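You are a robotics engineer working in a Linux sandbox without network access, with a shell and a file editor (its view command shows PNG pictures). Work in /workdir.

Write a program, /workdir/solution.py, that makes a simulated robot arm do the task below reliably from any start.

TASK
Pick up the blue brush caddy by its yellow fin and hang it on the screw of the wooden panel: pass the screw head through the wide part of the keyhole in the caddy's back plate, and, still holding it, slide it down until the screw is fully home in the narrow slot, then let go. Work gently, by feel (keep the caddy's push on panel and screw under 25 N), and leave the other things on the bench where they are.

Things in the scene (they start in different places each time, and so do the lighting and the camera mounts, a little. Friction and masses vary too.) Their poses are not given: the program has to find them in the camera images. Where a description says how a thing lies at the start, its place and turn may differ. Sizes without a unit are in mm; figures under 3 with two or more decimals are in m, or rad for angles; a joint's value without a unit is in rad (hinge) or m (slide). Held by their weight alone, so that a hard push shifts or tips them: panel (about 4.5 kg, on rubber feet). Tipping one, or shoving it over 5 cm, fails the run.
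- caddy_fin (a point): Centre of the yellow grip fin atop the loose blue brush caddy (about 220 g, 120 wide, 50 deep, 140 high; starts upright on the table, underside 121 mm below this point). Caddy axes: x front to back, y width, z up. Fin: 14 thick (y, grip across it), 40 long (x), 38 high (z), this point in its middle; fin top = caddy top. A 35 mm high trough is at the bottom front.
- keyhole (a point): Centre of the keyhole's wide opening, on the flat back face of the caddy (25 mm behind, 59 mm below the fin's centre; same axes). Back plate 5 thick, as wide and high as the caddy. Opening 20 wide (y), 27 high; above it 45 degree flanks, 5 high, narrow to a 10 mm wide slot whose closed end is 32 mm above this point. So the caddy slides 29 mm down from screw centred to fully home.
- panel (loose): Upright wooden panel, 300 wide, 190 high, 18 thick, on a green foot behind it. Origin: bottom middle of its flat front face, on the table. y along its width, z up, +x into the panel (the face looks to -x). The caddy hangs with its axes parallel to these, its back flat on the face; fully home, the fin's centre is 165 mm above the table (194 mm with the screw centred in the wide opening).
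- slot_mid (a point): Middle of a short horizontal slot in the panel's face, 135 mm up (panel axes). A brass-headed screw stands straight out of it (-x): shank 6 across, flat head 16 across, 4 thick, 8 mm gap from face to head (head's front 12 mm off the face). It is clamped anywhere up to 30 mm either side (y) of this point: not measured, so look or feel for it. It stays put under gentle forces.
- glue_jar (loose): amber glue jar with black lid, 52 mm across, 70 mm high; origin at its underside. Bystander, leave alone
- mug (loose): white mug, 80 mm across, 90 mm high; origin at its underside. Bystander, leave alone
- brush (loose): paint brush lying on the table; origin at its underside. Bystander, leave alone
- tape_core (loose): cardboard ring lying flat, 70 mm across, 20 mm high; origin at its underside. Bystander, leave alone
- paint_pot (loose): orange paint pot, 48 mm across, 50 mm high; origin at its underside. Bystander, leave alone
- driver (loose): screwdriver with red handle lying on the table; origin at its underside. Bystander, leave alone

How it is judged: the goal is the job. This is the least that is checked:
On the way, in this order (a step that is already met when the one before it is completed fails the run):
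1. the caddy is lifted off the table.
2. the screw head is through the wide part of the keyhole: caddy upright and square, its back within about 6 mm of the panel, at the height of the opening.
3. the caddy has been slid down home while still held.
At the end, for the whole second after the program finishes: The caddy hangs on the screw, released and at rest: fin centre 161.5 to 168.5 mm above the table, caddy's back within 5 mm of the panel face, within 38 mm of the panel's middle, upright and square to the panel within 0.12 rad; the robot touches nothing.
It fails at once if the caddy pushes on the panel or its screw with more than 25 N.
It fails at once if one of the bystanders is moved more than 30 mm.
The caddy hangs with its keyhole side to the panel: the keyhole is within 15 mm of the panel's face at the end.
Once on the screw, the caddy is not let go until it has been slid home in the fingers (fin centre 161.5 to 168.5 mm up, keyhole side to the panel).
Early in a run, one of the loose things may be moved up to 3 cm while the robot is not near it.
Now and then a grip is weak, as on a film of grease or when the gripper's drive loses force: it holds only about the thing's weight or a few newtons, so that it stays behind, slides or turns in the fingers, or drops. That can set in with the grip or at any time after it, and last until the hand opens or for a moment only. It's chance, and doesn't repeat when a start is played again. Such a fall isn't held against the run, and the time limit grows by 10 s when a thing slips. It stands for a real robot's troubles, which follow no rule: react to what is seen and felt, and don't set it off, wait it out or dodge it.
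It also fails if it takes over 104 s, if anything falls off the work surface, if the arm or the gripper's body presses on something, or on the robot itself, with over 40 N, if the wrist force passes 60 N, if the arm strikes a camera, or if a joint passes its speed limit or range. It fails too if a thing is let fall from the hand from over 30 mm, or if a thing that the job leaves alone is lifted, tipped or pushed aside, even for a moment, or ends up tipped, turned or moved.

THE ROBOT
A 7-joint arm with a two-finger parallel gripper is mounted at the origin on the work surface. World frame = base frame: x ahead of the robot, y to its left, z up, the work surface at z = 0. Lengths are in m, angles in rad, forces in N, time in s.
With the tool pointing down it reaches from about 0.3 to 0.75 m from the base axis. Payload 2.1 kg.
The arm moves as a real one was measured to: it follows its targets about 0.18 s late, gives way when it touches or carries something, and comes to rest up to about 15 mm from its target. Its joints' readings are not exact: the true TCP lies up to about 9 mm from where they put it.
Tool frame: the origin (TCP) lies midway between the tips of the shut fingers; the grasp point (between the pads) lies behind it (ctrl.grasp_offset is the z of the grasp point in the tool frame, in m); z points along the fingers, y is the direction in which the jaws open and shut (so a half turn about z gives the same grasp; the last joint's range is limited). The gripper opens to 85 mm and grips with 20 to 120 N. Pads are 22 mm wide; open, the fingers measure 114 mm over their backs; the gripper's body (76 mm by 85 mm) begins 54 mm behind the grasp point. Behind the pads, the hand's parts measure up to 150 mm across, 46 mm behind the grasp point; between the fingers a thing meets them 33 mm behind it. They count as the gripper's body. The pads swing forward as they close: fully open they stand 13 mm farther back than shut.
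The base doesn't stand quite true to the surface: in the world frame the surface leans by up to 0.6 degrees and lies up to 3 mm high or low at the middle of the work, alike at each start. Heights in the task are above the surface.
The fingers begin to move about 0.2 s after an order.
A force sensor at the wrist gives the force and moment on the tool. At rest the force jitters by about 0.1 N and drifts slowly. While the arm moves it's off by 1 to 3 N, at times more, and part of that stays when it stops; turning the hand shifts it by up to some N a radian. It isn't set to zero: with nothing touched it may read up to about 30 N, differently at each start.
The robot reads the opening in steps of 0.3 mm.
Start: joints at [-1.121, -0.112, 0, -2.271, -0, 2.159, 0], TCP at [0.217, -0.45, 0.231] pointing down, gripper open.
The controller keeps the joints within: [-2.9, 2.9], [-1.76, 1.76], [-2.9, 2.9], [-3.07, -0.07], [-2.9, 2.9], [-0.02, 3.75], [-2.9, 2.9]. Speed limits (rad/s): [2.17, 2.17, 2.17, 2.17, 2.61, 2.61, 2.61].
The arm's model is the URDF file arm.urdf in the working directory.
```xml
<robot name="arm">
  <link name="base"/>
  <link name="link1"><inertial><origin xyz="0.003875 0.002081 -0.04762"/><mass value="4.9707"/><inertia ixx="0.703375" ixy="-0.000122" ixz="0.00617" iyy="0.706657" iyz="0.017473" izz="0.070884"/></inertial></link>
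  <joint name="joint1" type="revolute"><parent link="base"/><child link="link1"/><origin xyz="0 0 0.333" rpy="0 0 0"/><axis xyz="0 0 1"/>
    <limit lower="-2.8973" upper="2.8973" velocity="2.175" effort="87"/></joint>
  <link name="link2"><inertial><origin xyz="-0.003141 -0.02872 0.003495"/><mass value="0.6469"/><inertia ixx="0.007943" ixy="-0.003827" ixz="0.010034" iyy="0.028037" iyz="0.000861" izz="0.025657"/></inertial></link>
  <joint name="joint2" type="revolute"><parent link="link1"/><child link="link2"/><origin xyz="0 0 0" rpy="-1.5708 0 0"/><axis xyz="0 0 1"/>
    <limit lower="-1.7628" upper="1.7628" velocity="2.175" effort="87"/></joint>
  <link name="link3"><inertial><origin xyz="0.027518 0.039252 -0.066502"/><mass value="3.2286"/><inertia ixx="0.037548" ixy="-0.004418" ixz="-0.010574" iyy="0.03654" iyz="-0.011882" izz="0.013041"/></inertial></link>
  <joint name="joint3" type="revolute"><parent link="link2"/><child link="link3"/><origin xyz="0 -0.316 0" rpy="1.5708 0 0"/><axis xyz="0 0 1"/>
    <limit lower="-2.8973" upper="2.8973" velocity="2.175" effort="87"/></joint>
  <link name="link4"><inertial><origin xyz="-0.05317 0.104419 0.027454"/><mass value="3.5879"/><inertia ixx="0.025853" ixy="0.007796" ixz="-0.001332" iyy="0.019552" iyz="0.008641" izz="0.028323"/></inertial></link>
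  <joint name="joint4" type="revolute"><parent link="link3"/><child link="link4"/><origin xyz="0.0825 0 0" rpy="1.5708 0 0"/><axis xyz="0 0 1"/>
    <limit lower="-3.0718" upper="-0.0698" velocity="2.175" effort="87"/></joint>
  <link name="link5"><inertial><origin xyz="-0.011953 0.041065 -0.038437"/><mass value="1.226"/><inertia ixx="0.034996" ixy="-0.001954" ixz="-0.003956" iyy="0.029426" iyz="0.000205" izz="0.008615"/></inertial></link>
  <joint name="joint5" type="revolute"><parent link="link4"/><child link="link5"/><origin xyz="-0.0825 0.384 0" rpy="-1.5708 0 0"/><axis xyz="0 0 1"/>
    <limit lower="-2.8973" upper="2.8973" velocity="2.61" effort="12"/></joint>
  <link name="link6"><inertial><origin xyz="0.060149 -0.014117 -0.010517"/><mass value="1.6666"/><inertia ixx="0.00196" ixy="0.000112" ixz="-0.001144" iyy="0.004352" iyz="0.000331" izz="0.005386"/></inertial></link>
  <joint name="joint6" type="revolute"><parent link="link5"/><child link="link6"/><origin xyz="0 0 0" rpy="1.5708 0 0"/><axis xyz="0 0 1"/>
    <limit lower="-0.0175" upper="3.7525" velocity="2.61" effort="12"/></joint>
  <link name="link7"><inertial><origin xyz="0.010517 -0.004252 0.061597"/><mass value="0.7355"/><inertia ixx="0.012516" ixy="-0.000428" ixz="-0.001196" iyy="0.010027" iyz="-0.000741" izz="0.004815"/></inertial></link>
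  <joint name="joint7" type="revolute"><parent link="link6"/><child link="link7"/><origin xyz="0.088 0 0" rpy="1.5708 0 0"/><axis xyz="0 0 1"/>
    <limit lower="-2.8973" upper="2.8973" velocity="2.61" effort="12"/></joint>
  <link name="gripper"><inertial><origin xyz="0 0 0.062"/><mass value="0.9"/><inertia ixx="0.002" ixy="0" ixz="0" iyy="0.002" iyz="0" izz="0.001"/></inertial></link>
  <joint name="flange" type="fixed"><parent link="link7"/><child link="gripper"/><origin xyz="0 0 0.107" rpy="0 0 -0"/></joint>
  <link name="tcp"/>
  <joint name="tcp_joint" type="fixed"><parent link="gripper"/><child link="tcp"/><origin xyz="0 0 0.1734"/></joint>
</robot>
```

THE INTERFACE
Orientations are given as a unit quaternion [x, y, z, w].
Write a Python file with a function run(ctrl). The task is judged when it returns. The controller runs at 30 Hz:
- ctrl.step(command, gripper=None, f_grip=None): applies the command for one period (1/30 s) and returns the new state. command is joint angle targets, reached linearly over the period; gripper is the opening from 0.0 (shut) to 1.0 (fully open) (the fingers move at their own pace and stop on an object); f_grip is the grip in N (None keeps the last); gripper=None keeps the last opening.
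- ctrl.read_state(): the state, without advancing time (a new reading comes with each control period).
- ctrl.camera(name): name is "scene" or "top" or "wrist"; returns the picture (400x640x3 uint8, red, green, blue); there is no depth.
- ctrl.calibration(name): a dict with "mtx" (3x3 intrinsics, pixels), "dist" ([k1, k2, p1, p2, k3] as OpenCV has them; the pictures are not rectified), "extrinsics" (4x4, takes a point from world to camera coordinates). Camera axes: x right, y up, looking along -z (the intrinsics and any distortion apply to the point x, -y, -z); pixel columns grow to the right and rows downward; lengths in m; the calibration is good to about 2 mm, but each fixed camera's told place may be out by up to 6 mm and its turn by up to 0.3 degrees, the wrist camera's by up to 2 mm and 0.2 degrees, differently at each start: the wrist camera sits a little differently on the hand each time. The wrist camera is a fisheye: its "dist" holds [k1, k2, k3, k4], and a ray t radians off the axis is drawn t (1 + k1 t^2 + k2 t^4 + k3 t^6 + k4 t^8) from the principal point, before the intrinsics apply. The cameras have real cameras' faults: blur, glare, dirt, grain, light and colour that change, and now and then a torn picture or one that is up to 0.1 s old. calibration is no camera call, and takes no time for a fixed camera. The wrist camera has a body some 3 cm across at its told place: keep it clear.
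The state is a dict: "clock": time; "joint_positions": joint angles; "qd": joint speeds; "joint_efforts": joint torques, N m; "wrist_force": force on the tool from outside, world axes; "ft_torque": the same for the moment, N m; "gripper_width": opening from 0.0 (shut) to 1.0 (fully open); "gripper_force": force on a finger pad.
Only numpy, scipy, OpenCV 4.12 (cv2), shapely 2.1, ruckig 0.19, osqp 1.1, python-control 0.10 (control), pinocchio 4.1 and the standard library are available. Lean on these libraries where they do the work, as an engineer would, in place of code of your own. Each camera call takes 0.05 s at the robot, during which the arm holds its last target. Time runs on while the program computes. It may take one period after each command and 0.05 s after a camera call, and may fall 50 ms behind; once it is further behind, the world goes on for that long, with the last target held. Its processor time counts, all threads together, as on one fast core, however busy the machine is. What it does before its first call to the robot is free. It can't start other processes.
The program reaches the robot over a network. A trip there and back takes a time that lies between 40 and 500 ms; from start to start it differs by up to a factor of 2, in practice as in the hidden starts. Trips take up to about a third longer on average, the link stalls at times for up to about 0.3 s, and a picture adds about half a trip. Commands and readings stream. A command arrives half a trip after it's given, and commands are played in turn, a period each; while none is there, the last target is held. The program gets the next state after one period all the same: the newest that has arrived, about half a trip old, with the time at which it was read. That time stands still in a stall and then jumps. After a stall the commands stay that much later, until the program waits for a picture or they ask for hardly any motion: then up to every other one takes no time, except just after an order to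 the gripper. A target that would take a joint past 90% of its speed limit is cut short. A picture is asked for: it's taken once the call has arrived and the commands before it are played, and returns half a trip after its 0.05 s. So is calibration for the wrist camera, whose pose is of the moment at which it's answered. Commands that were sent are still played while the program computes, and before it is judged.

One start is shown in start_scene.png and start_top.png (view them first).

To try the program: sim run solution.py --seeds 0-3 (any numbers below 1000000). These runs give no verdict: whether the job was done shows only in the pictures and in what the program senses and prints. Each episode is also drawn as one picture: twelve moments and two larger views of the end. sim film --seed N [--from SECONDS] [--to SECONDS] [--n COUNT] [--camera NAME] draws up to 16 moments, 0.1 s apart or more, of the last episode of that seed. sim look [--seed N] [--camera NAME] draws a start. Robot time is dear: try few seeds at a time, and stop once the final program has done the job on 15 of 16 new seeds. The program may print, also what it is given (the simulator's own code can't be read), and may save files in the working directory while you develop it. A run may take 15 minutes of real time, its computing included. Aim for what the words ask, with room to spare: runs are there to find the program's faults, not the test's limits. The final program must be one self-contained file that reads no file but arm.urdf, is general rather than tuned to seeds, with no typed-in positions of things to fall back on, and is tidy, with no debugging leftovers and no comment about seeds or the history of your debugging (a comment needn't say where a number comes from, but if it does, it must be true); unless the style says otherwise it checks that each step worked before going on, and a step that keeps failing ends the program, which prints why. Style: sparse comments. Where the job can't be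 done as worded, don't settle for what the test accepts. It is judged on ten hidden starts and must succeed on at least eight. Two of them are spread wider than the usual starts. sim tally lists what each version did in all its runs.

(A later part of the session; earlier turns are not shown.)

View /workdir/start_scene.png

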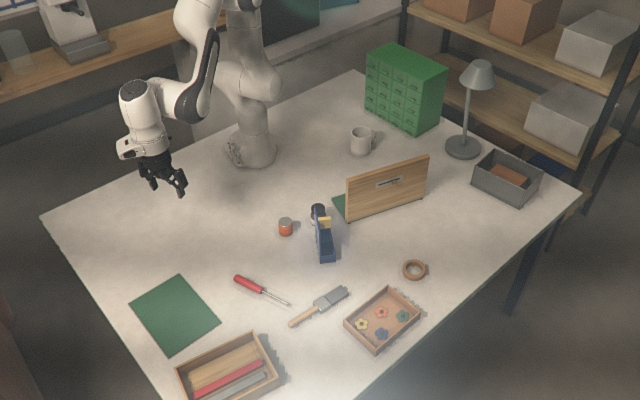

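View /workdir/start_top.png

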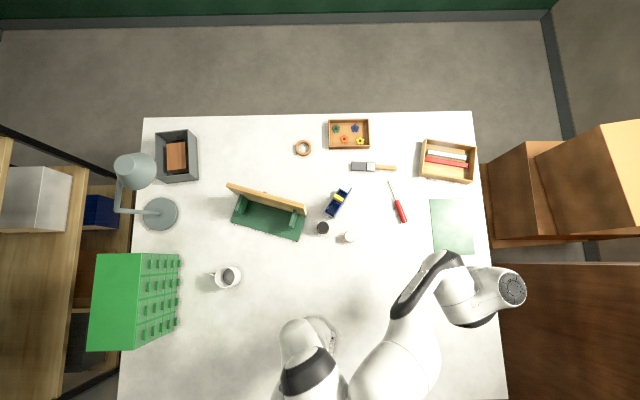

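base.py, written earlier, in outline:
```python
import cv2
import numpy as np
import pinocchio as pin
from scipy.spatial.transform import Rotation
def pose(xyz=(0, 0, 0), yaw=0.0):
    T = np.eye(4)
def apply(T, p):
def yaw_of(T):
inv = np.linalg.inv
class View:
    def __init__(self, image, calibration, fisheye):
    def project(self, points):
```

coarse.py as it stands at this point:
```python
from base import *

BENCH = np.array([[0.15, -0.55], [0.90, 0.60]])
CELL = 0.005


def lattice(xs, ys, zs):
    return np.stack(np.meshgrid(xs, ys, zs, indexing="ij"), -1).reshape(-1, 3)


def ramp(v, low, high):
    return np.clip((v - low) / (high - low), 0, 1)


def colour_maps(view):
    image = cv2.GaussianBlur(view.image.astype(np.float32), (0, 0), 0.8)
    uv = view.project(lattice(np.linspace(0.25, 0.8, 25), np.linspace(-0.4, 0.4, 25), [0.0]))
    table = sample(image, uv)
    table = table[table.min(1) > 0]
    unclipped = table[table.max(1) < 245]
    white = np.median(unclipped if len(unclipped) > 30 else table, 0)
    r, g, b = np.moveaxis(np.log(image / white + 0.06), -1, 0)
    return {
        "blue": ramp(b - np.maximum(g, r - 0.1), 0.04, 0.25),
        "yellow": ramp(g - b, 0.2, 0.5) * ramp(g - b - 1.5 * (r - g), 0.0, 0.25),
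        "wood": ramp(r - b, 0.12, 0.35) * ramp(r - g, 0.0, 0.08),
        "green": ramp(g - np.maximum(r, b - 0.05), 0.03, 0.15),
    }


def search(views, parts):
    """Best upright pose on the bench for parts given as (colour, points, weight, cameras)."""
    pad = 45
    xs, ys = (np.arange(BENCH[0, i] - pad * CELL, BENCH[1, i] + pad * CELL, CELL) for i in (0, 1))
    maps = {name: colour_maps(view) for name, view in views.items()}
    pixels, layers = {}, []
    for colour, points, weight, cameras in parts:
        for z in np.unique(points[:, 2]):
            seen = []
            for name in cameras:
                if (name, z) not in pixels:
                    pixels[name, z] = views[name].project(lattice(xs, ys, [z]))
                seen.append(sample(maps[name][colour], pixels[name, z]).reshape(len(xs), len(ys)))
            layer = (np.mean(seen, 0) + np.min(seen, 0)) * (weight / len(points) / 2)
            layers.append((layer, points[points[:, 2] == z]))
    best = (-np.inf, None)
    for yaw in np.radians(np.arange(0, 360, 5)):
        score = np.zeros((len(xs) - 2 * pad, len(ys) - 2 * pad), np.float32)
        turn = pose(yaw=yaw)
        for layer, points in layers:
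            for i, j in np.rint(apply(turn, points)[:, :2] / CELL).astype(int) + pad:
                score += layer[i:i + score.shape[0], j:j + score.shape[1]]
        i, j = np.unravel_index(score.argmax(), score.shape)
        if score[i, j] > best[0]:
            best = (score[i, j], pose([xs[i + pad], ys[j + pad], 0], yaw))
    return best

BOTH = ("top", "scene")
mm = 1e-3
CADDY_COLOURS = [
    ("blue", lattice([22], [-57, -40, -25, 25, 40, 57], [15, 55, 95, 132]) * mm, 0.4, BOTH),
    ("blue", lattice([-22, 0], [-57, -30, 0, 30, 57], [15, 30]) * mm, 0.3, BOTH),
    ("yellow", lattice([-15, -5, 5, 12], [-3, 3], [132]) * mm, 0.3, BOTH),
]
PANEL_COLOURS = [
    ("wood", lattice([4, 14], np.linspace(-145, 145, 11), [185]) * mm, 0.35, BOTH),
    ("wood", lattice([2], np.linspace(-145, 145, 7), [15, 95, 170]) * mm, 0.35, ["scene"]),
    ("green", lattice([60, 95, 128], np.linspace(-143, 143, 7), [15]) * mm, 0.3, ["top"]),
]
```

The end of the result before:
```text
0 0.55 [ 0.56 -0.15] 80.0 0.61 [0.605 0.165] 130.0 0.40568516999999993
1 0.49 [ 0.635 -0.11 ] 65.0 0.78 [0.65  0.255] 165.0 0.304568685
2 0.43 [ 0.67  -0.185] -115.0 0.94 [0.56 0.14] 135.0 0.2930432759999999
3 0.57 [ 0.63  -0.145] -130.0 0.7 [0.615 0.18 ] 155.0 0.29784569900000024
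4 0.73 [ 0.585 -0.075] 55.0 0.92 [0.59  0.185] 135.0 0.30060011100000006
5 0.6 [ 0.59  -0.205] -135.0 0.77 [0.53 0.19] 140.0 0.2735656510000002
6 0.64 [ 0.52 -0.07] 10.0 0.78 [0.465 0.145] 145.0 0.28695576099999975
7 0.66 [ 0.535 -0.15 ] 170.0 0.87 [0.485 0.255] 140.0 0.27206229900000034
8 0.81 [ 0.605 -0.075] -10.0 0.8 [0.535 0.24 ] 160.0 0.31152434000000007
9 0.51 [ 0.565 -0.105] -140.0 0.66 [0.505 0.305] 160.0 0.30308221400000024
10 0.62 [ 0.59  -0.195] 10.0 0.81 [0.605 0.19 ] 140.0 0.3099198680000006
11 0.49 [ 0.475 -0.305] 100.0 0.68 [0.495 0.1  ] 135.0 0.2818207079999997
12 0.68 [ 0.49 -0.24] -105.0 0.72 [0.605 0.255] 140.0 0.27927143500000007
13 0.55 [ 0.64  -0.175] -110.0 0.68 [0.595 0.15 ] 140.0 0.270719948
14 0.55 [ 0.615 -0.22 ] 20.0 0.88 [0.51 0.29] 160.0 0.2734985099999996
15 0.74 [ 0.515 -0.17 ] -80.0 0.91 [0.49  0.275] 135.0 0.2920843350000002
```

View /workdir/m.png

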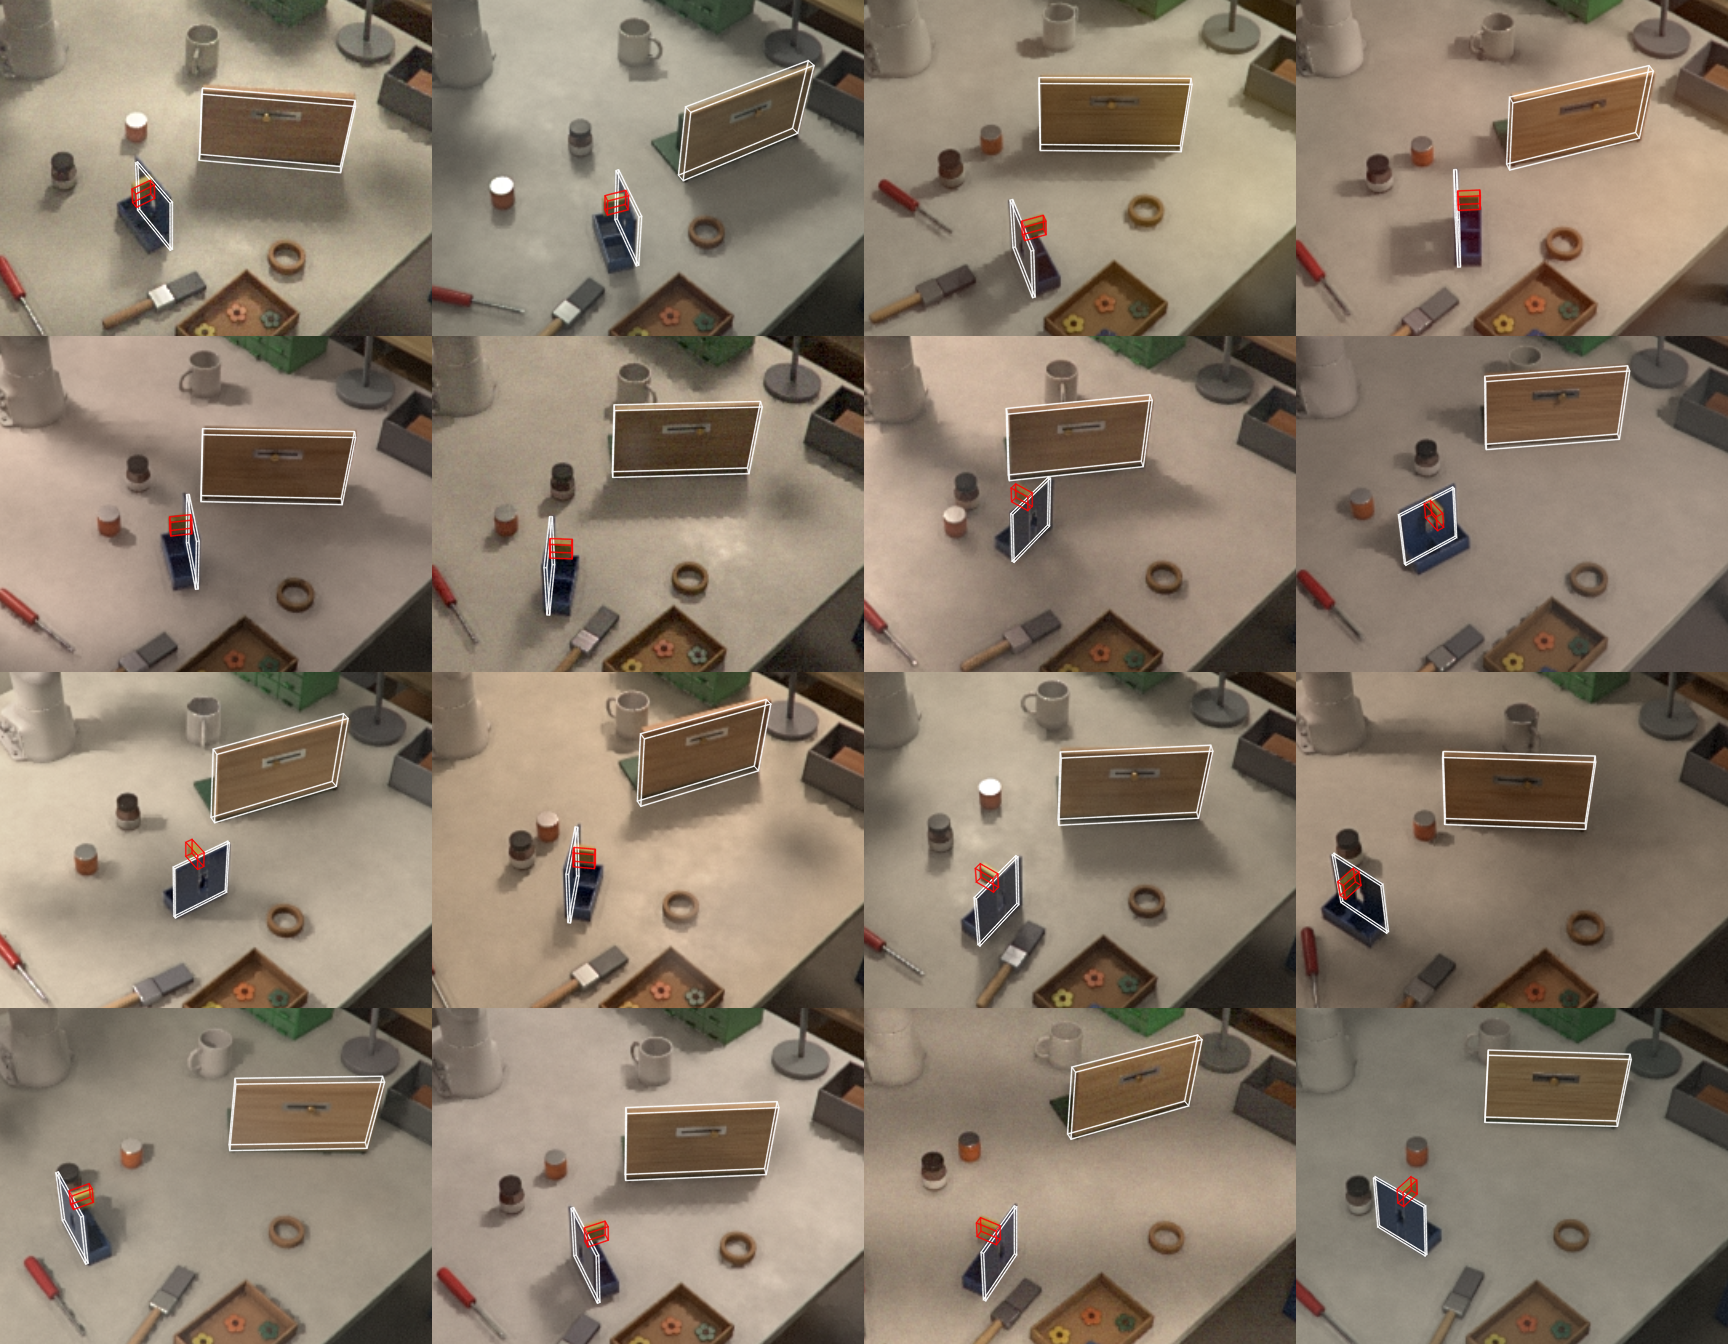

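```bash
cd /workdir; cat > p1.py <<'E'
exec(open('base.py').read()); exec(open('coarse.py').read().replace('from base import *',''))
import pickle,time
np.set_printoptions(precision=4,suppress=True,linewidth=150)
DT=1/30
class Arm:
    def __init__(s,ctrl):
        s.ctrl=ctrl; s.m=pin.buildModelFromUrdf('arm.urdf'); s.d=s.m.createData(); s.f=s.m.getFrameId('tcp')
        s.off=np.diag([-1.,1,-1,1]); s.off[2,3]=ctrl.grasp_offset
        s.state=ctrl.read_state(); s.q=np.array(s.state['joint_positions']); s.bias=np.zeros(7)
        T=s.fk(s.q); s.goal=np.r_[T[:3,3],yaw_of(T),0,0,0]; s.log=[]; s.pics=[]
    def fk(s,q):
        pin.framesForwardKinematics(s.m,s.d,np.asarray(q)); return s.d.oMf[s.f].homogeneous@s.off
    def ik(s,g,q):
        T=pose(g[:3]);T[:3,:3]=Rotation.from_euler('ZYX',g[3:6]).as_matrix();T=T@inv(s.off);q=q.copy();q[2]=g[6];fr=[0,1,3,4,5,6]
        for _ in range(10):
            J=pin.computeFrameJacobian(s.m,s.d,q,s.f,pin.LOCAL_WORLD_ALIGNED)[:,fr]; M=pin.updateFramePlacement(s.m,s.d,s.f)
            e=np.r_[T[:3,3]-M.translation,pin.log3(T[:3,:3]@M.rotation.T)]
            if np.abs(e).max()<1e-6:break
            q[fr]+=np.linalg.solve(J.T@J+1e-5*np.eye(6),J.T@e)
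        return q
    def step(s,**k):
        s.state=s.ctrl.step(s.q+s.bias,**k); s.log.append((s.q.copy(),s.bias.copy(),s.state))
    def move(s,g,T):
        g0=s.goal;g=np.array(g,float);n=int(T/DT)
        for t in np.arange(1,n+1)/n:
            s.goal=g0+(g-g0)*t**3*(10-15*t+6*t*t); s.q=s.ik(s.goal,s.q); s.step()
    def hold(s,T):
        for _ in range(int(T/DT)): s.step()
    def err(s,l=''):
        A=s.fk(s.state['joint_positions']);B=s.fk(s.q)
        print(l,round(s.state['clock'],2),(A-B)[:3,3]*1e3,(s.state['joint_positions']-s.q)*1e3,s.state['wrist_force'])
    def look(s,l):
        im=s.ctrl.camera('wrist');c=s.ctrl.calibration('wrist');s.step();s.pics.append((l,im,c,s.state))
        X=inv(s.fk(s.state['joint_positions']))@inv(c['extrinsics']);print(l,X[:3,3],pin.log3(X[:3,:3]))
def run(ctrl):
    a=Arm(ctrl)
    V={n:View(ctrl.camera(n),ctrl.calibration(n),False) for n in BOTH}
    _,C=search(V,CADDY_COLOURS);_,P=search(V,PANEL_COLOURS)
    cy=yaw_of(C)%(2*np.pi);py=yaw_of(P)%(2*np.pi)
    def go(p,y,T,l):
        a.move(np.r_[p,y,0,0,0],T);a.hold(.8);a.err(l)
        a.bias+=a.q-a.state['joint_positions'];a.hold(.8);a.err(l)
        a.look(l)
    go(apply(C,[0,0,.23]),cy,2.5,'c230')
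    go(apply(C,[0,0,.17]),cy,1,'c170')
    a.move(np.r_[apply(C,[0,0,.27]),cy,0,0,0],1)
    go(apply(P,[-.11,0,.26]),py,2.5,'p110_260')
    go(apply(P,[-.10,0,.194]),py,1,'p100')
    go(apply(P,[-.065,0,.194]),py,1,'p65')
    for k in range(3):
        a.bias+=a.q-a.state['joint_positions'];a.hold(.8);a.err('it')
    d=np.r_[P[:3,1],0,0,0,0]
    for k in range(4):
        a.move(a.goal+d*.001,.2);a.hold(.6);a.err('y+1')
    for k in range(4):
        a.move(a.goal-d*.001,.2);a.hold(.6);a.err('y-1')
    f='d/p1_%d.pkl'%(time.time()*1000);print('FILE',f)
    pickle.dump(dict(C=C,P=P,log=a.log,pics=a.pics),open(f,'wb'))
E
cat > r.sh <<'E'
#!/bin/bash
# r.sh prog seeds tag
sim run $1 --seeds $2 > log 2>&1; cat log
python - <<P
import re,os
for blk in re.split(r'(?m)^seed ',open('log').read())[1:]:
    f=re.search(r'FILE (\S+)',blk)
    if f: os.rename(f.group(1),'d/$3%s.pkl'%blk.split(':')[0])
P
E
chmod +x r.sh; ./r.sh p1.py 4 a; ./r.sh p1.py 9 a | head -20;  python -c "
import pickle,cv2,numpy as np
a=[[p[1][...,::-1] for p in pickle.load(open(f'd/a{i}.pkl','rb'))['pics']] for i in (4,9)]
cv2.imwrite('m.png',np.hstack([np.vstack(x) for x in a]))"
```

```text
seed 4: ran (29.93 s, 0.15 s of it while the program computed)
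  peaks (forces smoothed over 0.04 s; joint_speed as a share of its limit): {'wrist_N': 1.04, 'joint_speed': 0.61}
  printed:
    c230 3.91 [-5.8663  0.158   0.343 ] [-15.0836 -22.5624  13.8604 -31.7611   0.0235  17.6284 -16.0308] [-6.4363  0.2607 -2.0026]
    c230 4.72 [-0.2129  0.124  -0.2729] [-0.9777 -0.3053  1.1255 -1.1423 -0.0073  0.7617  0.0277] [-6.7538  0.1022 -1.9634]
    c230 [ 0.0692 -0.0196  0.1247] [-0.2179  0.2164 -1.56  ]
    c170 6.92 [ 5.4773 -0.6222  1.0812] [ -0.4934  25.4772   0.6064  45.455   -0.005  -40.6084   0.3137] [-6.4142 -0.1835 -1.6486]
    c170 7.75 [ 4.6032 -0.6123 -3.6495] [-0.0938 19.6143  0.0472 18.8962  0.034  -2.3752  0.3498] [-6.4434  0.0983 -2.1763]
    c170 [ 0.0691 -0.0196  0.1247] [-0.2179  0.2165 -1.56  ]
    p110_260 12.47 [-4.2779  2.0559 -1.7659] [  4.1778 -28.6081  -0.1657 -52.6158   0.0326  44.2972  44.1076] [-6.357  -0.5885 -1.9737]
    p110_260 13.27 [-0.2714  0.3938 -0.46  ] [ 4.2364 -0.3739 -3.739  -1.7496 -0.0192  1.3178  0.8041] [-6.5724 -0.5038 -1.5162]
    p110_260 [ 0.0692 -0.0196  0.1247] [-0.2179  0.2165 -1.56  ]
    p100 15.47 [ 6.6044 -0.1083  0.905 ] [  1.8508  32.3423  -3.74    57.3234   0.0014 -42.1932 -11.6767] [-6.321  -1.0036 -1.867 ]
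    p100 16.27 [ 4.1328 -0.5339 -2.4352] [  1.8611  15.821   -3.734   18.576    0.0234  -3.8481 -11.6456] [-6.7298 -0.8883 -2.1275]
    p100 [ 0.0692 -0.0196  0.1247] [-0.2179  0.2165 -1.56  ]
    p65 18.48 [ 3.9509 -0.6508 -2.7136] [  1.446   15.4613  -3.6901  16.8312   0.0094  -3.235  -32.7698] [-6.0343 -0.9668 -2.0114]
    p65 19.28 [ 0.2087 -1.4978  0.2423] [ 1.4188 -0.4997 -3.7143 -0.0709  0.0134 -0.5946 -1.5002] [-6.3223 -0.7786 -2.2011]
    p65 [ 0.0692 -0.0196  0.1247] [-0.2179  0.2165 -1.56  ]
    it 20.48 [ 0.0723 -0.9244  0.0498] [ 2.333  -0.4731 -3.7214 -0.6086  0.0083  0.197  -0.6907] [-6.2249 -0.7284 -1.9799]
    it 21.27 [ 0.0004 -0.6137  0.0553] [ 2.3577 -0.4841 -3.2662 -0.6067  0.0348  0.1723 -0.406 ] [-6.6038 -0.5804 -1.8549]
    it 22.1 [-0.2177  0.3217  0.0358] [ 2.3777 -0.472  -1.8127 -0.628   0.0059  0.1605  0.4119] [-6.3461 -0.5812 -1.5835]
    y+1 22.88 [ 0.2329  0.9773 -0.2942] [ 3.2011  1.7791 -1.7941  1.9746 -0.0104 -0.4136  1.2132] [-6.307  -0.6974 -1.6732]
    y+1 23.69 [ 0.1134  1.491  -0.2241] [ 4.0076  1.6625 -1.7922  1.9795  0.0149 -0.5161  2.069 ] [-6.4679 -0.8505 -1.8792]
    y+1 24.48 [-0.0091  2.0305 -0.2527] [ 4.8626  1.6894 -1.7876  1.9443  0.0045 -0.4729  2.9219] [-6.4244 -0.7479 -1.8582]
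    y+1 25.3 [-0.1365  2.5424 -0.2577] [ 5.6983  1.6566 -1.8016  1.8823 -0.0047 -0.4624  3.731 ] [-6.4589 -0.6708 -2.0502]
    y-1 26.1 [-0.8317  1.8269 -0.2705] [ 4.8317 -0.8594 -1.7876 -2.0191 -0.0077  1.0249  2.902 ] [-6.4564 -0.6321 -1.9843]
    y-1 26.89 [-1.5407  1.1278 -0.2815] [ 4.032  -3.3543 -1.8237 -5.8665  0.0458  2.3935  2.0723] [-6.4397 -0.4907 -1.9779]
    y-1 27.7 [-2.2301  0.42   -0.2725] [ 3.1764 -5.8493 -1.7913 -9.6717 -0.0164  3.7546  1.2435] [-6.4235 -0.4846 -1.8531]
    y-1 28.48 [-2.9207 -0.2863 -0.2645] [  2.3418  -8.3623  -1.8011 -13.5149   0.0216   5.1521   0.4132] [-6.4078 -0.7027 -1.9   ]
    FILE d/p1_1799214321906.pkl
seed 4 drawn, picture: /workdir/pics/film_18_4.png
1 run
seed 9: ran (29.47 s, 0.17 s of it while the program computed)
  peaks (forces smoothed over 0.04 s; joint_speed as a share of its limit): {'wrist_N': 1.12, 'joint_speed': 0.45}
  printed:
    c230 3.81 [-4.3214  2.5975  0.917 ] [-13.5047 -22.9612  16.3841 -31.1646   0.0042  21.4855  29.1205] [-3.1563 -1.4317 -4.5333]
    c230 4.61 [-0.1523  0.0853 -0.246 ] [-0.7566 -0.1956  0.8326 -0.935   0.0322  0.7429  0.1373] [-3.6365 -1.2907 -3.9334]
    c230 [ 0.0692 -0.0196  0.1247] [-0.2179  0.2165 -1.5601]
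    c170 6.76 [ 5.3725 -1.04    1.1239] [ -0.3455  25.1298   0.2607  44.5124   0.02   -40.4319  -0.2258] [-3.267  -1.6156 -4.4009]
    c170 7.57 [ 4.5536 -0.8863 -3.6078] [-0.0463 19.6504 -0.0242 18.4273  0.0155 -2.0032 -0.2378] [-3.3629 -1.3866 -4.1252]
    c170 [ 0.0691 -0.0196  0.1247] [-0.2179  0.2165 -1.56  ]
    p110_260 12.12 [-3.1203 -4.6248 -2.5075] [ -1.1763 -27.0065  -3.3428 -50.5885  -0.0021  40.671  -45.8236] [-3.2066 -1.9018 -4.5579]
    p110_260 13.0 [-0.1636 -0.3106 -0.4707] [ 2.9177 -0.3349 -3.3299 -1.6508  0.0058  0.9902 -0.3686] [-3.2179 -2.1301 -4.1505]
    p110_260 [ 0.0692 -0.0196  0.1247] [-0.2179  0.2165 -1.56  ]
    p100 15.16 [6.0407 2.2931 0.9346] [  2.6096  31.522   -3.3261  55.552    0.0065 -42.3261   0.0678] [-3.1037 -1.8146 -4.0086]
    p100 15.96 [ 3.823   1.2507 -2.4941] [ 2.6084 15.7865 -3.3239 17.9458  0.     -3.5642  0.0984] [-2.7135 -1.5854 -4.1335]
    p100 [ 0.0691 -0.0196  0.1247] [-0.2179  0.2165 -1.5601]
    p65 18.11 [ 3.4601  1.3397 -2.7709] [ 2.801  15.4869 -3.3594 16.1704  0.0208 -3.0328 -0.1101] [-3.05   -1.6033 -3.9844]
    p65 18.92 [ 0.0807 -0.4022  0.1659] [ 2.8189 -0.4489 -3.389  -0.1912  0.0167 -0.3647 -0.06  ] [-2.989  -1.5271 -4.3607]
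    p65 [ 0.0692 -0.0196  0.1247] [-0.2179  0.2164 -1.56  ]
    it 20.05 [ 0.0491 -0.4002  0.0165] [ 2.8068 -0.4117 -3.3505 -0.5704  0.0124  0.1475 -0.0625] [-2.9289 -1.7119 -4.2971]
    it 20.85 [ 0.0523 -0.3671  0.0339] [ 2.8433 -0.4251 -3.3357 -0.559  -0.015   0.1908 -0.1037] [-2.9367 -1.7624 -4.214 ]
```

View /workdir/m.png

```bash
cd /workdir; python -c "import matplotlib; print(matplotlib.__version__)"; python - <<'E'
import pickle,numpy as np
np.set_printoptions(precision=1,suppress=True,linewidth=170)
L=pickle.load(open('d/a4.pkl','rb'))['log']
for k in range(0,420,6):
    q,b,s=L[k]; print(k,round(s['clock'],2),(q+b-s['joint_positions'])*1e3,s['qd']*100,s['joint_efforts'])
E
```

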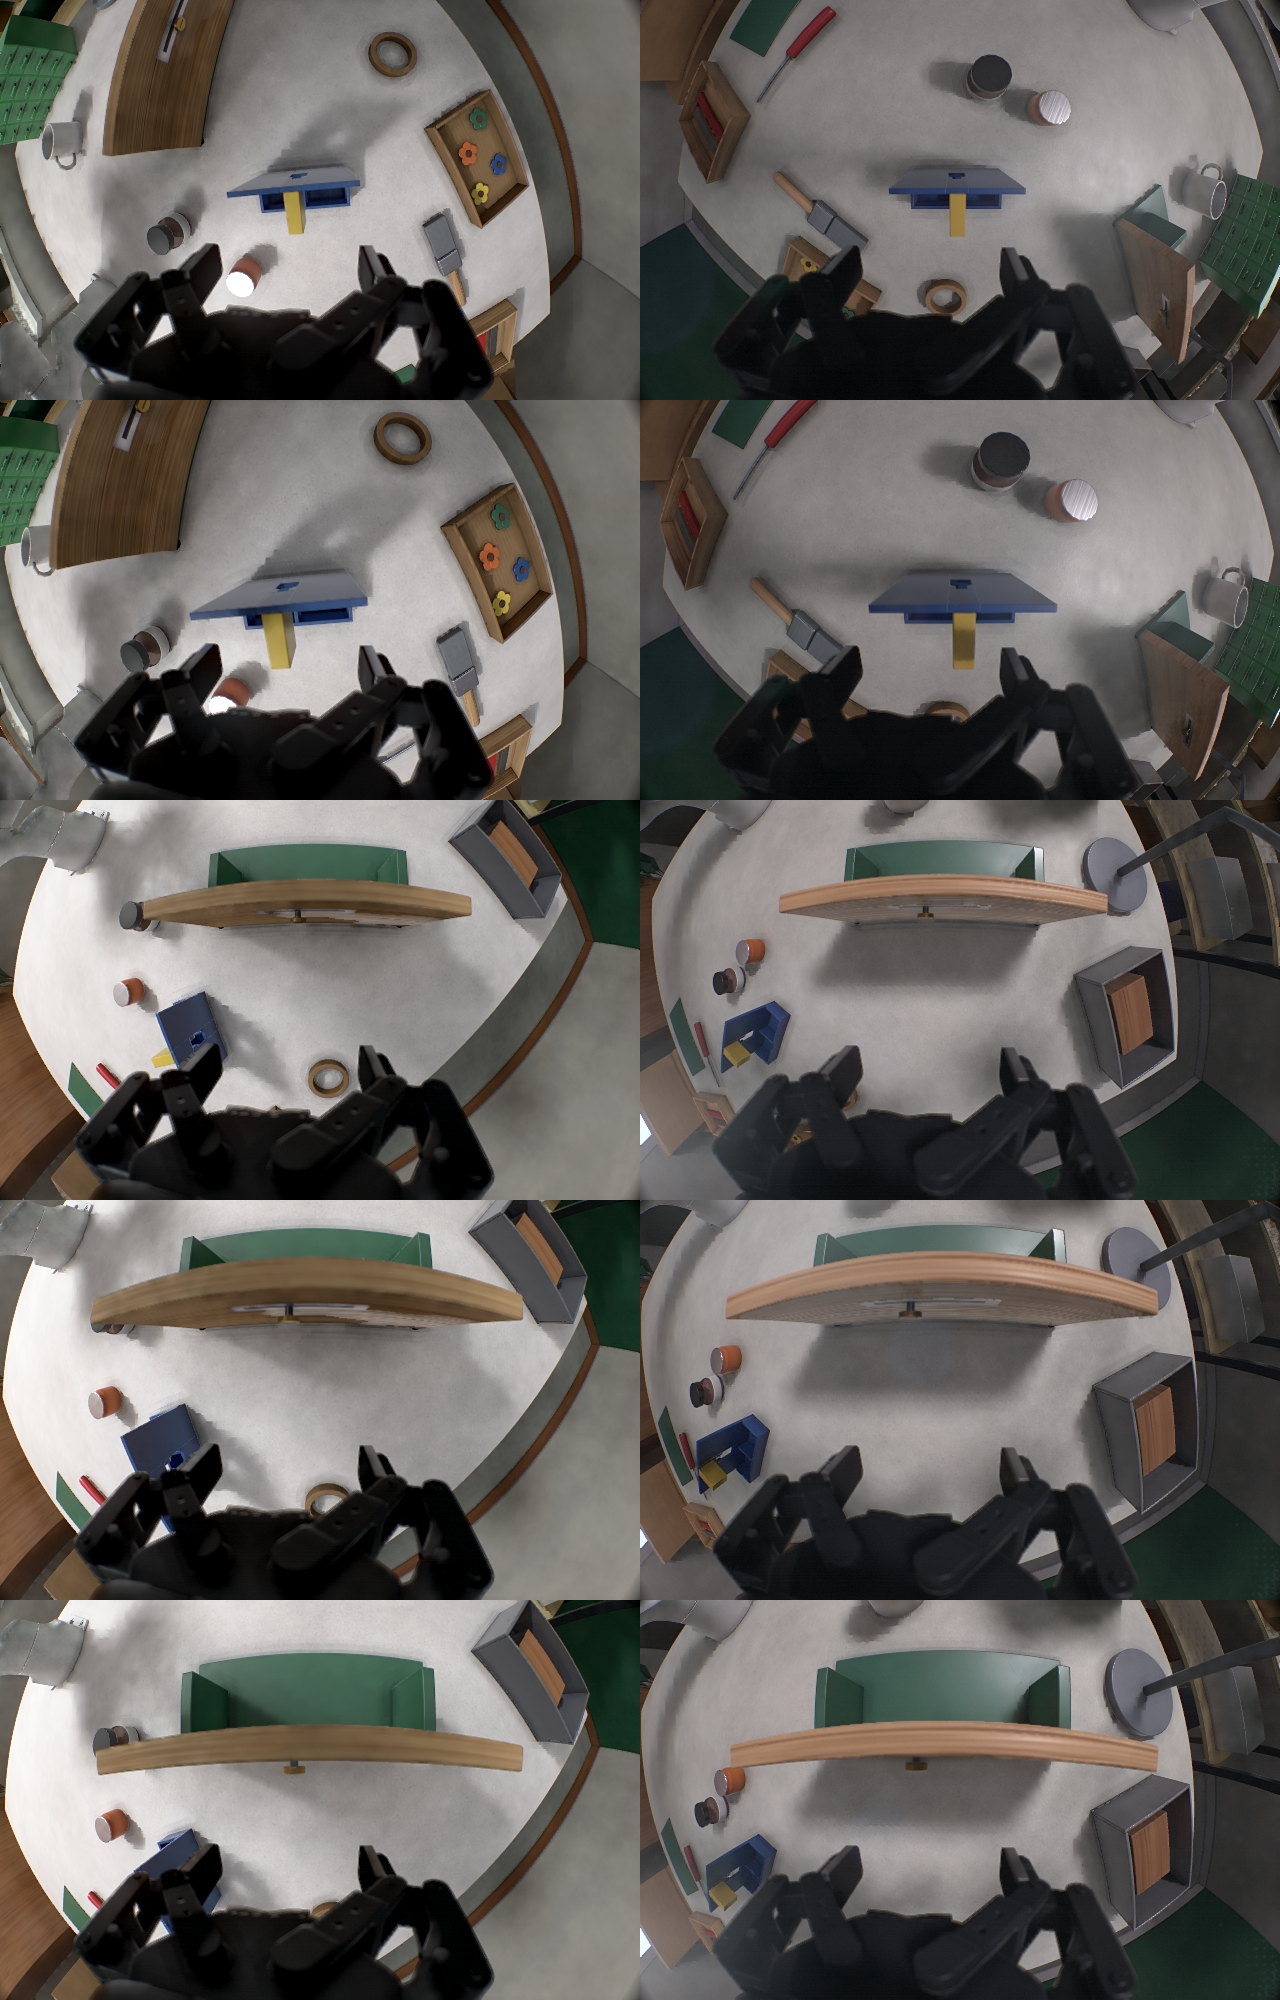

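```text
3.11.2
0 0.65 [ 0.   1.2 -0.   1.8  0.  -2.3  0. ] [ 0.1  0.3 -0.3 -0.1  0.   0.   0. ] [  0.1 -26.   -0.   22.2   0.6   2.4   0.2]
6 0.84 [ 7.  -2.3  0.  -2.5  0.  -1.5 14.4] [-0.2  0.   0.1 -0.3 -0.1  0.   0.1] [  0.1 -26.2  -0.   22.4   0.6   2.4   0.2]
12 1.05 [ 39.5 -17.4  -0.  -21.3   0.    2.1  81.4] [ 0.2 -0.1  0.1 -0.1 -0.1 -0.1  0.2] [  0.8 -26.3   0.5  22.2   0.7   2.3   0.4]
18 1.24 [ 99.9 -43.9   0.  -54.2  -0.    8.7 205.9] [11.9 -0.1  0.3  0.   0.1 -0.2 24.1] [  1.7 -26.7   1.3  21.2   0.8   2.2   0.5]
24 1.43 [170.4 -67.4  -0.8 -82.4   0.   16.6 345.8] [30.  -4.9  1.2 -8.3 -0.1  0.1 60.8] [  1.8 -27.5   1.5  20.9   0.9   2.3   0.6]
30 1.64 [233.7 -56.5  -4.6 -72.9  -0.   24.6 467.5] [ 49.6 -11.8   2.3 -14.8   0.1   0.2  98.3] [  1.6 -26.6   1.3  21.    1.    2.5   0.6]
36 1.84 [276.1  -7.3  -9.2 -25.4  -0.   31.2 551. ] [ 69.1  -8.6   2.8 -10.9  -0.1   0.2 133.7] [  1.2 -25.4   0.8  21.    1.    2.8   0.6]
42 2.02 [292.9  61.3 -13.1  45.8  -0.   29.5 595.9] [ 79.1   0.1   2.1  -1.9   0.3   3.9 154. ] [  0.7 -24.4   0.4  21.2   1.    3.    0.5]
48 2.24 [246.  139.8 -15.7 135.   -0.    8.9 524.7] [ 79.    7.8   0.9   2.9   0.2   9.6 157.3] [  0.  -22.4  -0.2  23.5   0.9   2.9   0.5]
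54 2.44 [190.8 180.5 -16.1 194.7   0.  -16.4 431.4] [ 66.9  32.1   0.1  32.7  -0.1   1.4 140.2] [ -0.1 -24.   -0.4  23.7   0.8   2.9   0.4]
60 2.64 [131.9 165.9 -16.2 191.3  -0.  -31.6 313.6] [ 49.3  42.   -0.   45.    0.1  -0.3 111.5] [ -0.2 -27.2  -0.6  23.3   0.8   2.6   0.4]
66 2.85 [ 75.5 115.5 -16.2 144.2   0.  -41.2 185.6] [31.2 37.2 -0.2 40.1  0.1 -0.5 76.2] [ -0.4 -30.7  -0.9  23.3   0.7   2.    0.4]
72 3.04 [ 37.4  65.7 -16.2  89.1   0.  -36.1  89.7] [15.9 24.  -0.4 28.6 -0.1 -6.5 43.4] [ -0.3 -32.9  -1.1  23.5   0.6   2.1   0.4]
78 3.23 [ 18.1  33.5 -16.2  49.1  -0.  -25.8  34.5] [ 4.8 10.6 -0.1 13.5 -0.3 -4.5 16.4] [ -0.  -33.8  -1.   23.5   0.6   2.1   0.5]
84 3.44 [ 15.1  23.  -15.5  34.1   0.  -19.9  18.4] [-0.1  1.2 -1.1  2.6 -0.1 -1.5  2. ] [  0.7 -33.8  -0.5  23.7   0.6   2.1   0.5]
90 3.62 [ 15.   22.5 -14.   32.1  -0.  -18.   16.6] [ 0.1  0.1 -0.3  0.4 -0.  -0.6 -0.1] [  0.8 -33.6  -0.3  23.7   0.6   2.1   0.5]
96 3.83 [ 15.1  22.6 -13.9  31.8  -0.  -17.7  16.1] [ 0.1  0.1  0.3 -0.2 -0.2 -0.2  0.1] [  0.8 -33.7  -0.3  23.7   0.6   2.1   0.6]
102 3.97 [ 30.2  45.1 -27.7  63.5  -0.1 -35.2  32. ] [ 0.4 -0.  -0.   0.2 -0.4  0.1 -0. ] [  0.8 -33.6  -0.4  23.7   0.6   2.1   0.5]
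108 4.24 [ 23.1  38.5 -20.8  52.2  -0.1 -26.4  23.2] [ 5.7  7.2 -4.7 12.1 -0.1 -6.8  5.7] [  0.8 -33.5  -0.3  23.5   0.6   2.1   0.5]
114 4.44 [ 17.1  26.5 -16.2  36.8  -0.  -19.8  17.2] [ 1.3  3.7 -0.7  3.9 -0.  -0.8  1.4] [  0.7 -34.4  -0.5  23.7   0.6   2.1   0.5]
120 4.64 [ 16.1  23.  -15.2  33.2  -0.  -18.7  16.1] [ 0.5  0.3  0.1  0.5  0.1 -0.3  0.3] [  0.8 -34.5  -0.4  23.8   0.6   2.1   0.5]
126 5.25 [ 16.   23.4 -14.9  31.8  -0.  -16.7  15.9] [-0.1 -0.2  0.1  0.1 -0.3 -0.1  0.2] [  0.8 -34.4  -0.4  23.8   0.6   2.1   0.5]
132 5.46 [ 16.   33.8 -14.9  20.6  -0.    4.8  15.9] [ 0.1 -0.3 -0.  -0.2  0.2 -0.1  0.1] [  0.8 -34.2  -0.4  23.6   0.6   2.1   0.5]
138 5.64 [ 16.   55.4 -14.9  -1.3  -0.   51.3  15.9] [ 0.3  4.  -0.1 -0.  -0.   0.1  0.1] [  0.8 -33.4  -0.4  22.6   0.6   2.5   0.6]
144 5.87 [ 16.   59.2 -14.8 -20.   -0.1  85.5  15.7] [ 0.2 16.9  0.1 -0.1  0.1 14.8  0.1] [  0.8 -33.7  -0.4  20.8   0.6   3.    0.5]
150 6.06 [ 15.9  35.3 -14.7 -23.5  -0.   68.3  15.7] [ 0.2 19.3  0.  -4.6  0.1 22.1  0.2] [  0.9 -36.2  -0.4  20.9   0.6   3.    0.5]
156 6.27 [ 15.8   4.5 -14.5 -15.2   0.   32.8  15.7] [-0.1  9.5 -0.  -2.7  0.1 10.8  0.2] [  0.8 -38.   -0.3  21.3   0.5   3.    0.5]
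162 6.44 [ 15.7  -2.9 -14.5 -13.7  -0.   24.1  15.7] [ 0.3  0.1  0.2 -0.1 -0.1  0.3 -0.2] [  0.8 -37.4  -0.3  20.8   0.5   2.9   0.5]
168 6.64 [ 15.6  -2.9 -14.5 -13.7  -0.   23.2  15.7] [-0.1  0.2  0.2 -0.2 -0.1  0.4  0.2] [  0.8 -37.3  -0.3  20.7   0.5   2.9   0.5]
174 6.85 [ 15.6  -2.9 -14.5 -13.7  -0.1  23.   15.7] [ 0.   0.1  0.  -0.1  0.   0.2  0. ] [  0.8 -37.4  -0.4  20.8   0.5   2.9   0.5]
180 7.05 [ 16.1 -28.4 -15.1 -59.2  -0.   63.6  15.4] [ 0.  -0.2  0.2 -0.  -0.   0.1  0. ] [  0.8 -37.3  -0.3  20.8   0.5   2.9   0.6]
186 7.27 [ 15.9 -27.2 -14.8 -52.2  -0.   49.1  15.4] [ -0.1  -2.   -0.6 -11.7  -0.1  19.7   0.1] [  0.8 -38.3  -0.3  20.    0.5   2.8   0.5]
192 7.47 [ 15.7 -25.1 -14.6 -36.   -0.   27.8  15.4] [ 0.  -0.8  0.1 -4.1  0.   3.7  0.2] [  0.8 -38.9  -0.4  20.6   0.6   3.    0.5]
198 7.67 [ 15.7 -23.3 -14.5 -32.8  -0.   25.3  15.4] [ 0.3 -1.1  0.2 -0.4  0.2 -0.2 -0.1] [  0.8 -38.5  -0.4  20.2   0.5   3.    0.5]
204 8.23 [ 15.7 -22.1 -14.6 -31.8  -0.1  24.7  15.4] [-0.1 -0.2  0.3 -0.2  0.2  0.2  0. ] [  0.8 -38.4  -0.3  20.2   0.5   3.    0.5]
210 8.43 [ 15.7 -39.1 -14.5 -22.   -0.   -2.   15.4] [ 0.1  0.   0.1 -0.   0.2  0.1 -0. ] [  0.8 -38.6  -0.3  20.3   0.5   3.    0.5]
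216 8.62 [ 15.7 -75.3 -14.5   9.2  -0.  -74.   15.4] [ 0.2 -6.  -0.1 -0.  -0.1 -0.  -0.3] [  0.8 -39.7  -0.3  21.4   0.5   2.4   0.5]
222 8.84 [  15.6  -79.6  -14.5   52.5   -0.  -131.4   15.4] [  0.1 -25.4   0.4   3.4   0.1 -27.4   0. ] [  0.8 -39.5  -0.3  24.1   0.6   2.1   0.5]
228 9.04 [  15.5  -41.3  -14.5   57.5   -0.  -102.    15.4] [ -0.1 -26.7  -0.3  17.3   0.  -41.4  -0.1] [  0.8 -35.8  -0.4  23.3   0.6   2.1   0.5]
234 9.22 [ 15.6  -4.1 -14.5  31.7  -0.  -43.8  15.2] [  0.  -14.2   0.1  11.9  -0.6 -24.8   0.1] [  0.8 -33.4  -0.4  22.7   0.6   2.1   0.5]
240 9.42 [ 18.9  10.3 -14.5  19.7  -0.  -17.5   4.3] [ 0.   0.2 -0.2  2.7 -0.  -4.1 -0.1] [  0.8 -34.   -0.4  23.4   0.6   2.1   0.5]
246 9.63 [ 30.   17.5 -14.5  27.6  -0.  -16.3 -36.4] [ 1.8 -0.  -0.2 -0.4  0.2 -0.2  0.2] [  1.2 -34.1  -0.1  23.9   0.5   2.1   0.2]
252 9.83 [  45.1   32.2  -14.5   45.3   -0.   -19.2 -115.2] [ 6.5 -0.2  0.1  0.2  0.2  0.3 -4.3] [  1.3 -33.8   0.2  24.2   0.3   2.2  -0.6]
258 10.03 [  60.2   54.7  -14.5   71.7   -0.   -24.7 -192.7] [ 11.6   2.1   0.2   3.8  -0.1   0.1 -33.2] [  1.2 -33.    0.3  24.3   0.3   2.2  -0.6]
264 10.23 [  72.2   75.5  -14.5   97.2   -0.   -31.5 -251.2] [ 16.7   9.1   0.1  11.5  -0.1  -1.8 -54.2] [  1.2 -33.3   0.3  24.2   0.3   2.2  -0.5]
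270 10.43 [  77.6   90.4  -14.5  119.1   -0.   -39.1 -289.7] [ 20.4  15.    0.2  17.9   0.1  -2.8 -69.8] [  1.1 -34.3   0.3  24.3   0.3   2.2  -0.5]
276 10.62 [  77.7  101.5  -14.5  137.4    0.   -46.5 -309.7] [ 21.9  18.1   0.1  23.    0.2  -4.8 -78.9] [  0.9 -35.4   0.2  24.4   0.3   2.2  -0.5]
282 10.83 [  67.7  102.6  -14.5  142.5   -0.   -50.6 -289.2] [ 21.   20.6  -0.   27.1  -0.   -6.8 -80.6] [  0.7 -36.7   0.1  24.4   0.3   2.1  -0.5]
288 11.03 [  55.2   96.1  -14.5  136.8   -0.   -51.2 -249.3] [ 17.7  20.9  -0.   28.3   0.1  -7.8 -74.3] [  0.5 -38.2  -0.1  24.4   0.3   2.1  -0.4]
294 11.23 [  40.6   80.7  -14.5  117.7   -0.   -46.9 -190.4] [ 13.5  18.7   0.1  25.7  -0.1  -7.5 -61.2] [  0.4 -39.5  -0.2  24.4   0.3   2.1  -0.4]
300 11.44 [  25.7   58.6  -14.5   87.6   -0.   -38.3 -120.8] [  8.7  13.7   0.1  20.    0.3  -5.9 -41.2] [  0.4 -40.6  -0.3  24.5   0.3   2.1  -0.5]
306 11.63 [ 15.6  39.9 -14.5  61.1  -0.  -30.  -67.7] [  4.    8.1   0.2  12.4  -0.1  -3.6 -22.8] [  0.5 -41.2  -0.3  24.5   0.3   2.1  -0.5]
312 11.83 [ 11.5  28.8 -14.5  44.9  -0.  -24.4 -38.7] [ 0.7  3.  -0.1  4.5 -0.  -1.4 -7.5] [  0.7 -41.5  -0.2  24.5   0.3   2.1  -0.5]
318 12.04 [ 11.4  25.9 -14.3  39.8  -0.  -22.1 -30.3] [ 0.   0.5 -0.1  0.9 -0.3 -0.7 -1.5] [  0.8 -41.4  -0.   24.6   0.4   2.1  -0.5]
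324 12.22 [ 11.4  25.7 -14.3  39.1  -0.  -21.5 -28.8] [ 0.2 -0.1 -0.   0.3  0.2 -0.1 -0.1] [  0.9 -41.3  -0.   24.6   0.3   2.1  -0.5]
330 12.43 [ 11.4  25.7 -14.3  38.9  -0.  -21.3 -28.4] [ 0.1  0.1  0.1  0.4 -0.2  0.4 -0.2] [  0.9 -41.4  -0.   24.6   0.3   2.1  -0.5]
336 12.64 [  7.2  54.3 -14.1  91.5  -0.1 -65.6 -72.5] [ 0.3 -0.1  0.  -0.1  0.2 -0.2  0.3] [  0.9 -41.3  -0.   24.6   0.3   2.1  -0.5]
342 12.84 [  7.2  40.2 -11.8  61.6  -0.  -33.7 -40.8] [ -0.    8.2  -1.6  15.1  -0.  -10.7  -9.8] [  0.6 -41.6   0.1  24.2   0.4   2.1  -0.5]
348 13.03 [  7.2  29.6 -10.6  45.1  -0.1 -24.4 -31.3] [ 0.1  3.1  0.   4.3 -0.  -1.6 -1.7] [  0.5 -42.2   0.   24.5   0.4   2.1  -0.5]
354 13.23 [  7.2  26.2 -10.6  40.9  -0.1 -22.7 -29.3] [-0.   0.5 -0.   1.2  0.  -0.4 -0.5] [  0.5 -42.3   0.   24.6   0.3   2.1  -0.5]
360 13.79 [  7.4  26.3 -10.6  37.   -0.1 -18.8 -28.6] [ 0.2  0.2 -0.2  0.2  0.2 -0.2  0.2] [  0.6 -42.2   0.   24.6   0.3   2.   -0.6]
366 14.0 [  9.7  30.8 -10.6  11.3  -0.1  11.5 -26.3] [ 0.1  0.1  0.2  0.1 -0.1 -0.2 -0.3] [  0.6 -42.    0.1  24.4   0.3   2.1  -0.5]
372 14.21 [ 13.9  37.9 -10.6 -31.8  -0.   66.2 -22.1] [-0.2  5.7  0.1  0.1  0.   0.1  0.1] [  1.1 -41.    0.3  22.7   0.4   2.7  -0.5]
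378 14.4 [ 16.3  32.9 -10.6 -63.   -0.  101.  -18.2] [ 1.6 12.8  0.  -6.9  0.2 18.4 -0.2] [  1.2 -41.7   0.5  21.3   0.4   3.   -0.4]
384 14.6 [ 13.5  13.4 -10.5 -49.4  -0.1  71.  -16.7] [  2.3  12.1  -0.  -15.    0.1  25.1  -0.2] [  0.9 -44.1   0.3  22.3   0.4   3.   -0.3]
390 14.81 [ 10.1  -4.5 -10.6 -24.8  -0.   31.2 -16.7] [ 1.1  4.2 -0.  -7.3  0.1 11.6  0.2] [  0.8 -45.3   0.2  22.7   0.3   3.   -0.2]
396 14.98 [  9.6  -6.6 -10.6 -18.4  -0.1  22.2 -16.7] [-0.2 -0.   0.2  0.2 -0.   0.6 -0. ] [  0.9 -44.5   0.2  21.9   0.3   2.9  -0.3]
402 15.2 [  9.6  -6.7 -10.6 -18.4  -0.1  21.  -16.7] [-0.1 -0.2 -0.   0.2  0.3  0.3 -0.3] [  0.9 -44.5   0.3  21.9   0.3   2.9  -0.3]
408 15.4 [  9.5  -6.7 -10.6 -18.4  -0.1  20.9 -16.7] [ 0.2  0.1 -0.1  0.3 -0.2  0.5 -0.2] [  0.9 -44.5   0.2  21.9   0.4   2.9  -0.2]
414 15.61 [  7.7 -39.   -6.8 -75.8  -0.1  63.1  -5. ] [-0.   0.2  0.2 -0.3  0.   0.   0.3] [  0.9 -44.5   0.3  21.9   0.4   2.9  -0.3]
```

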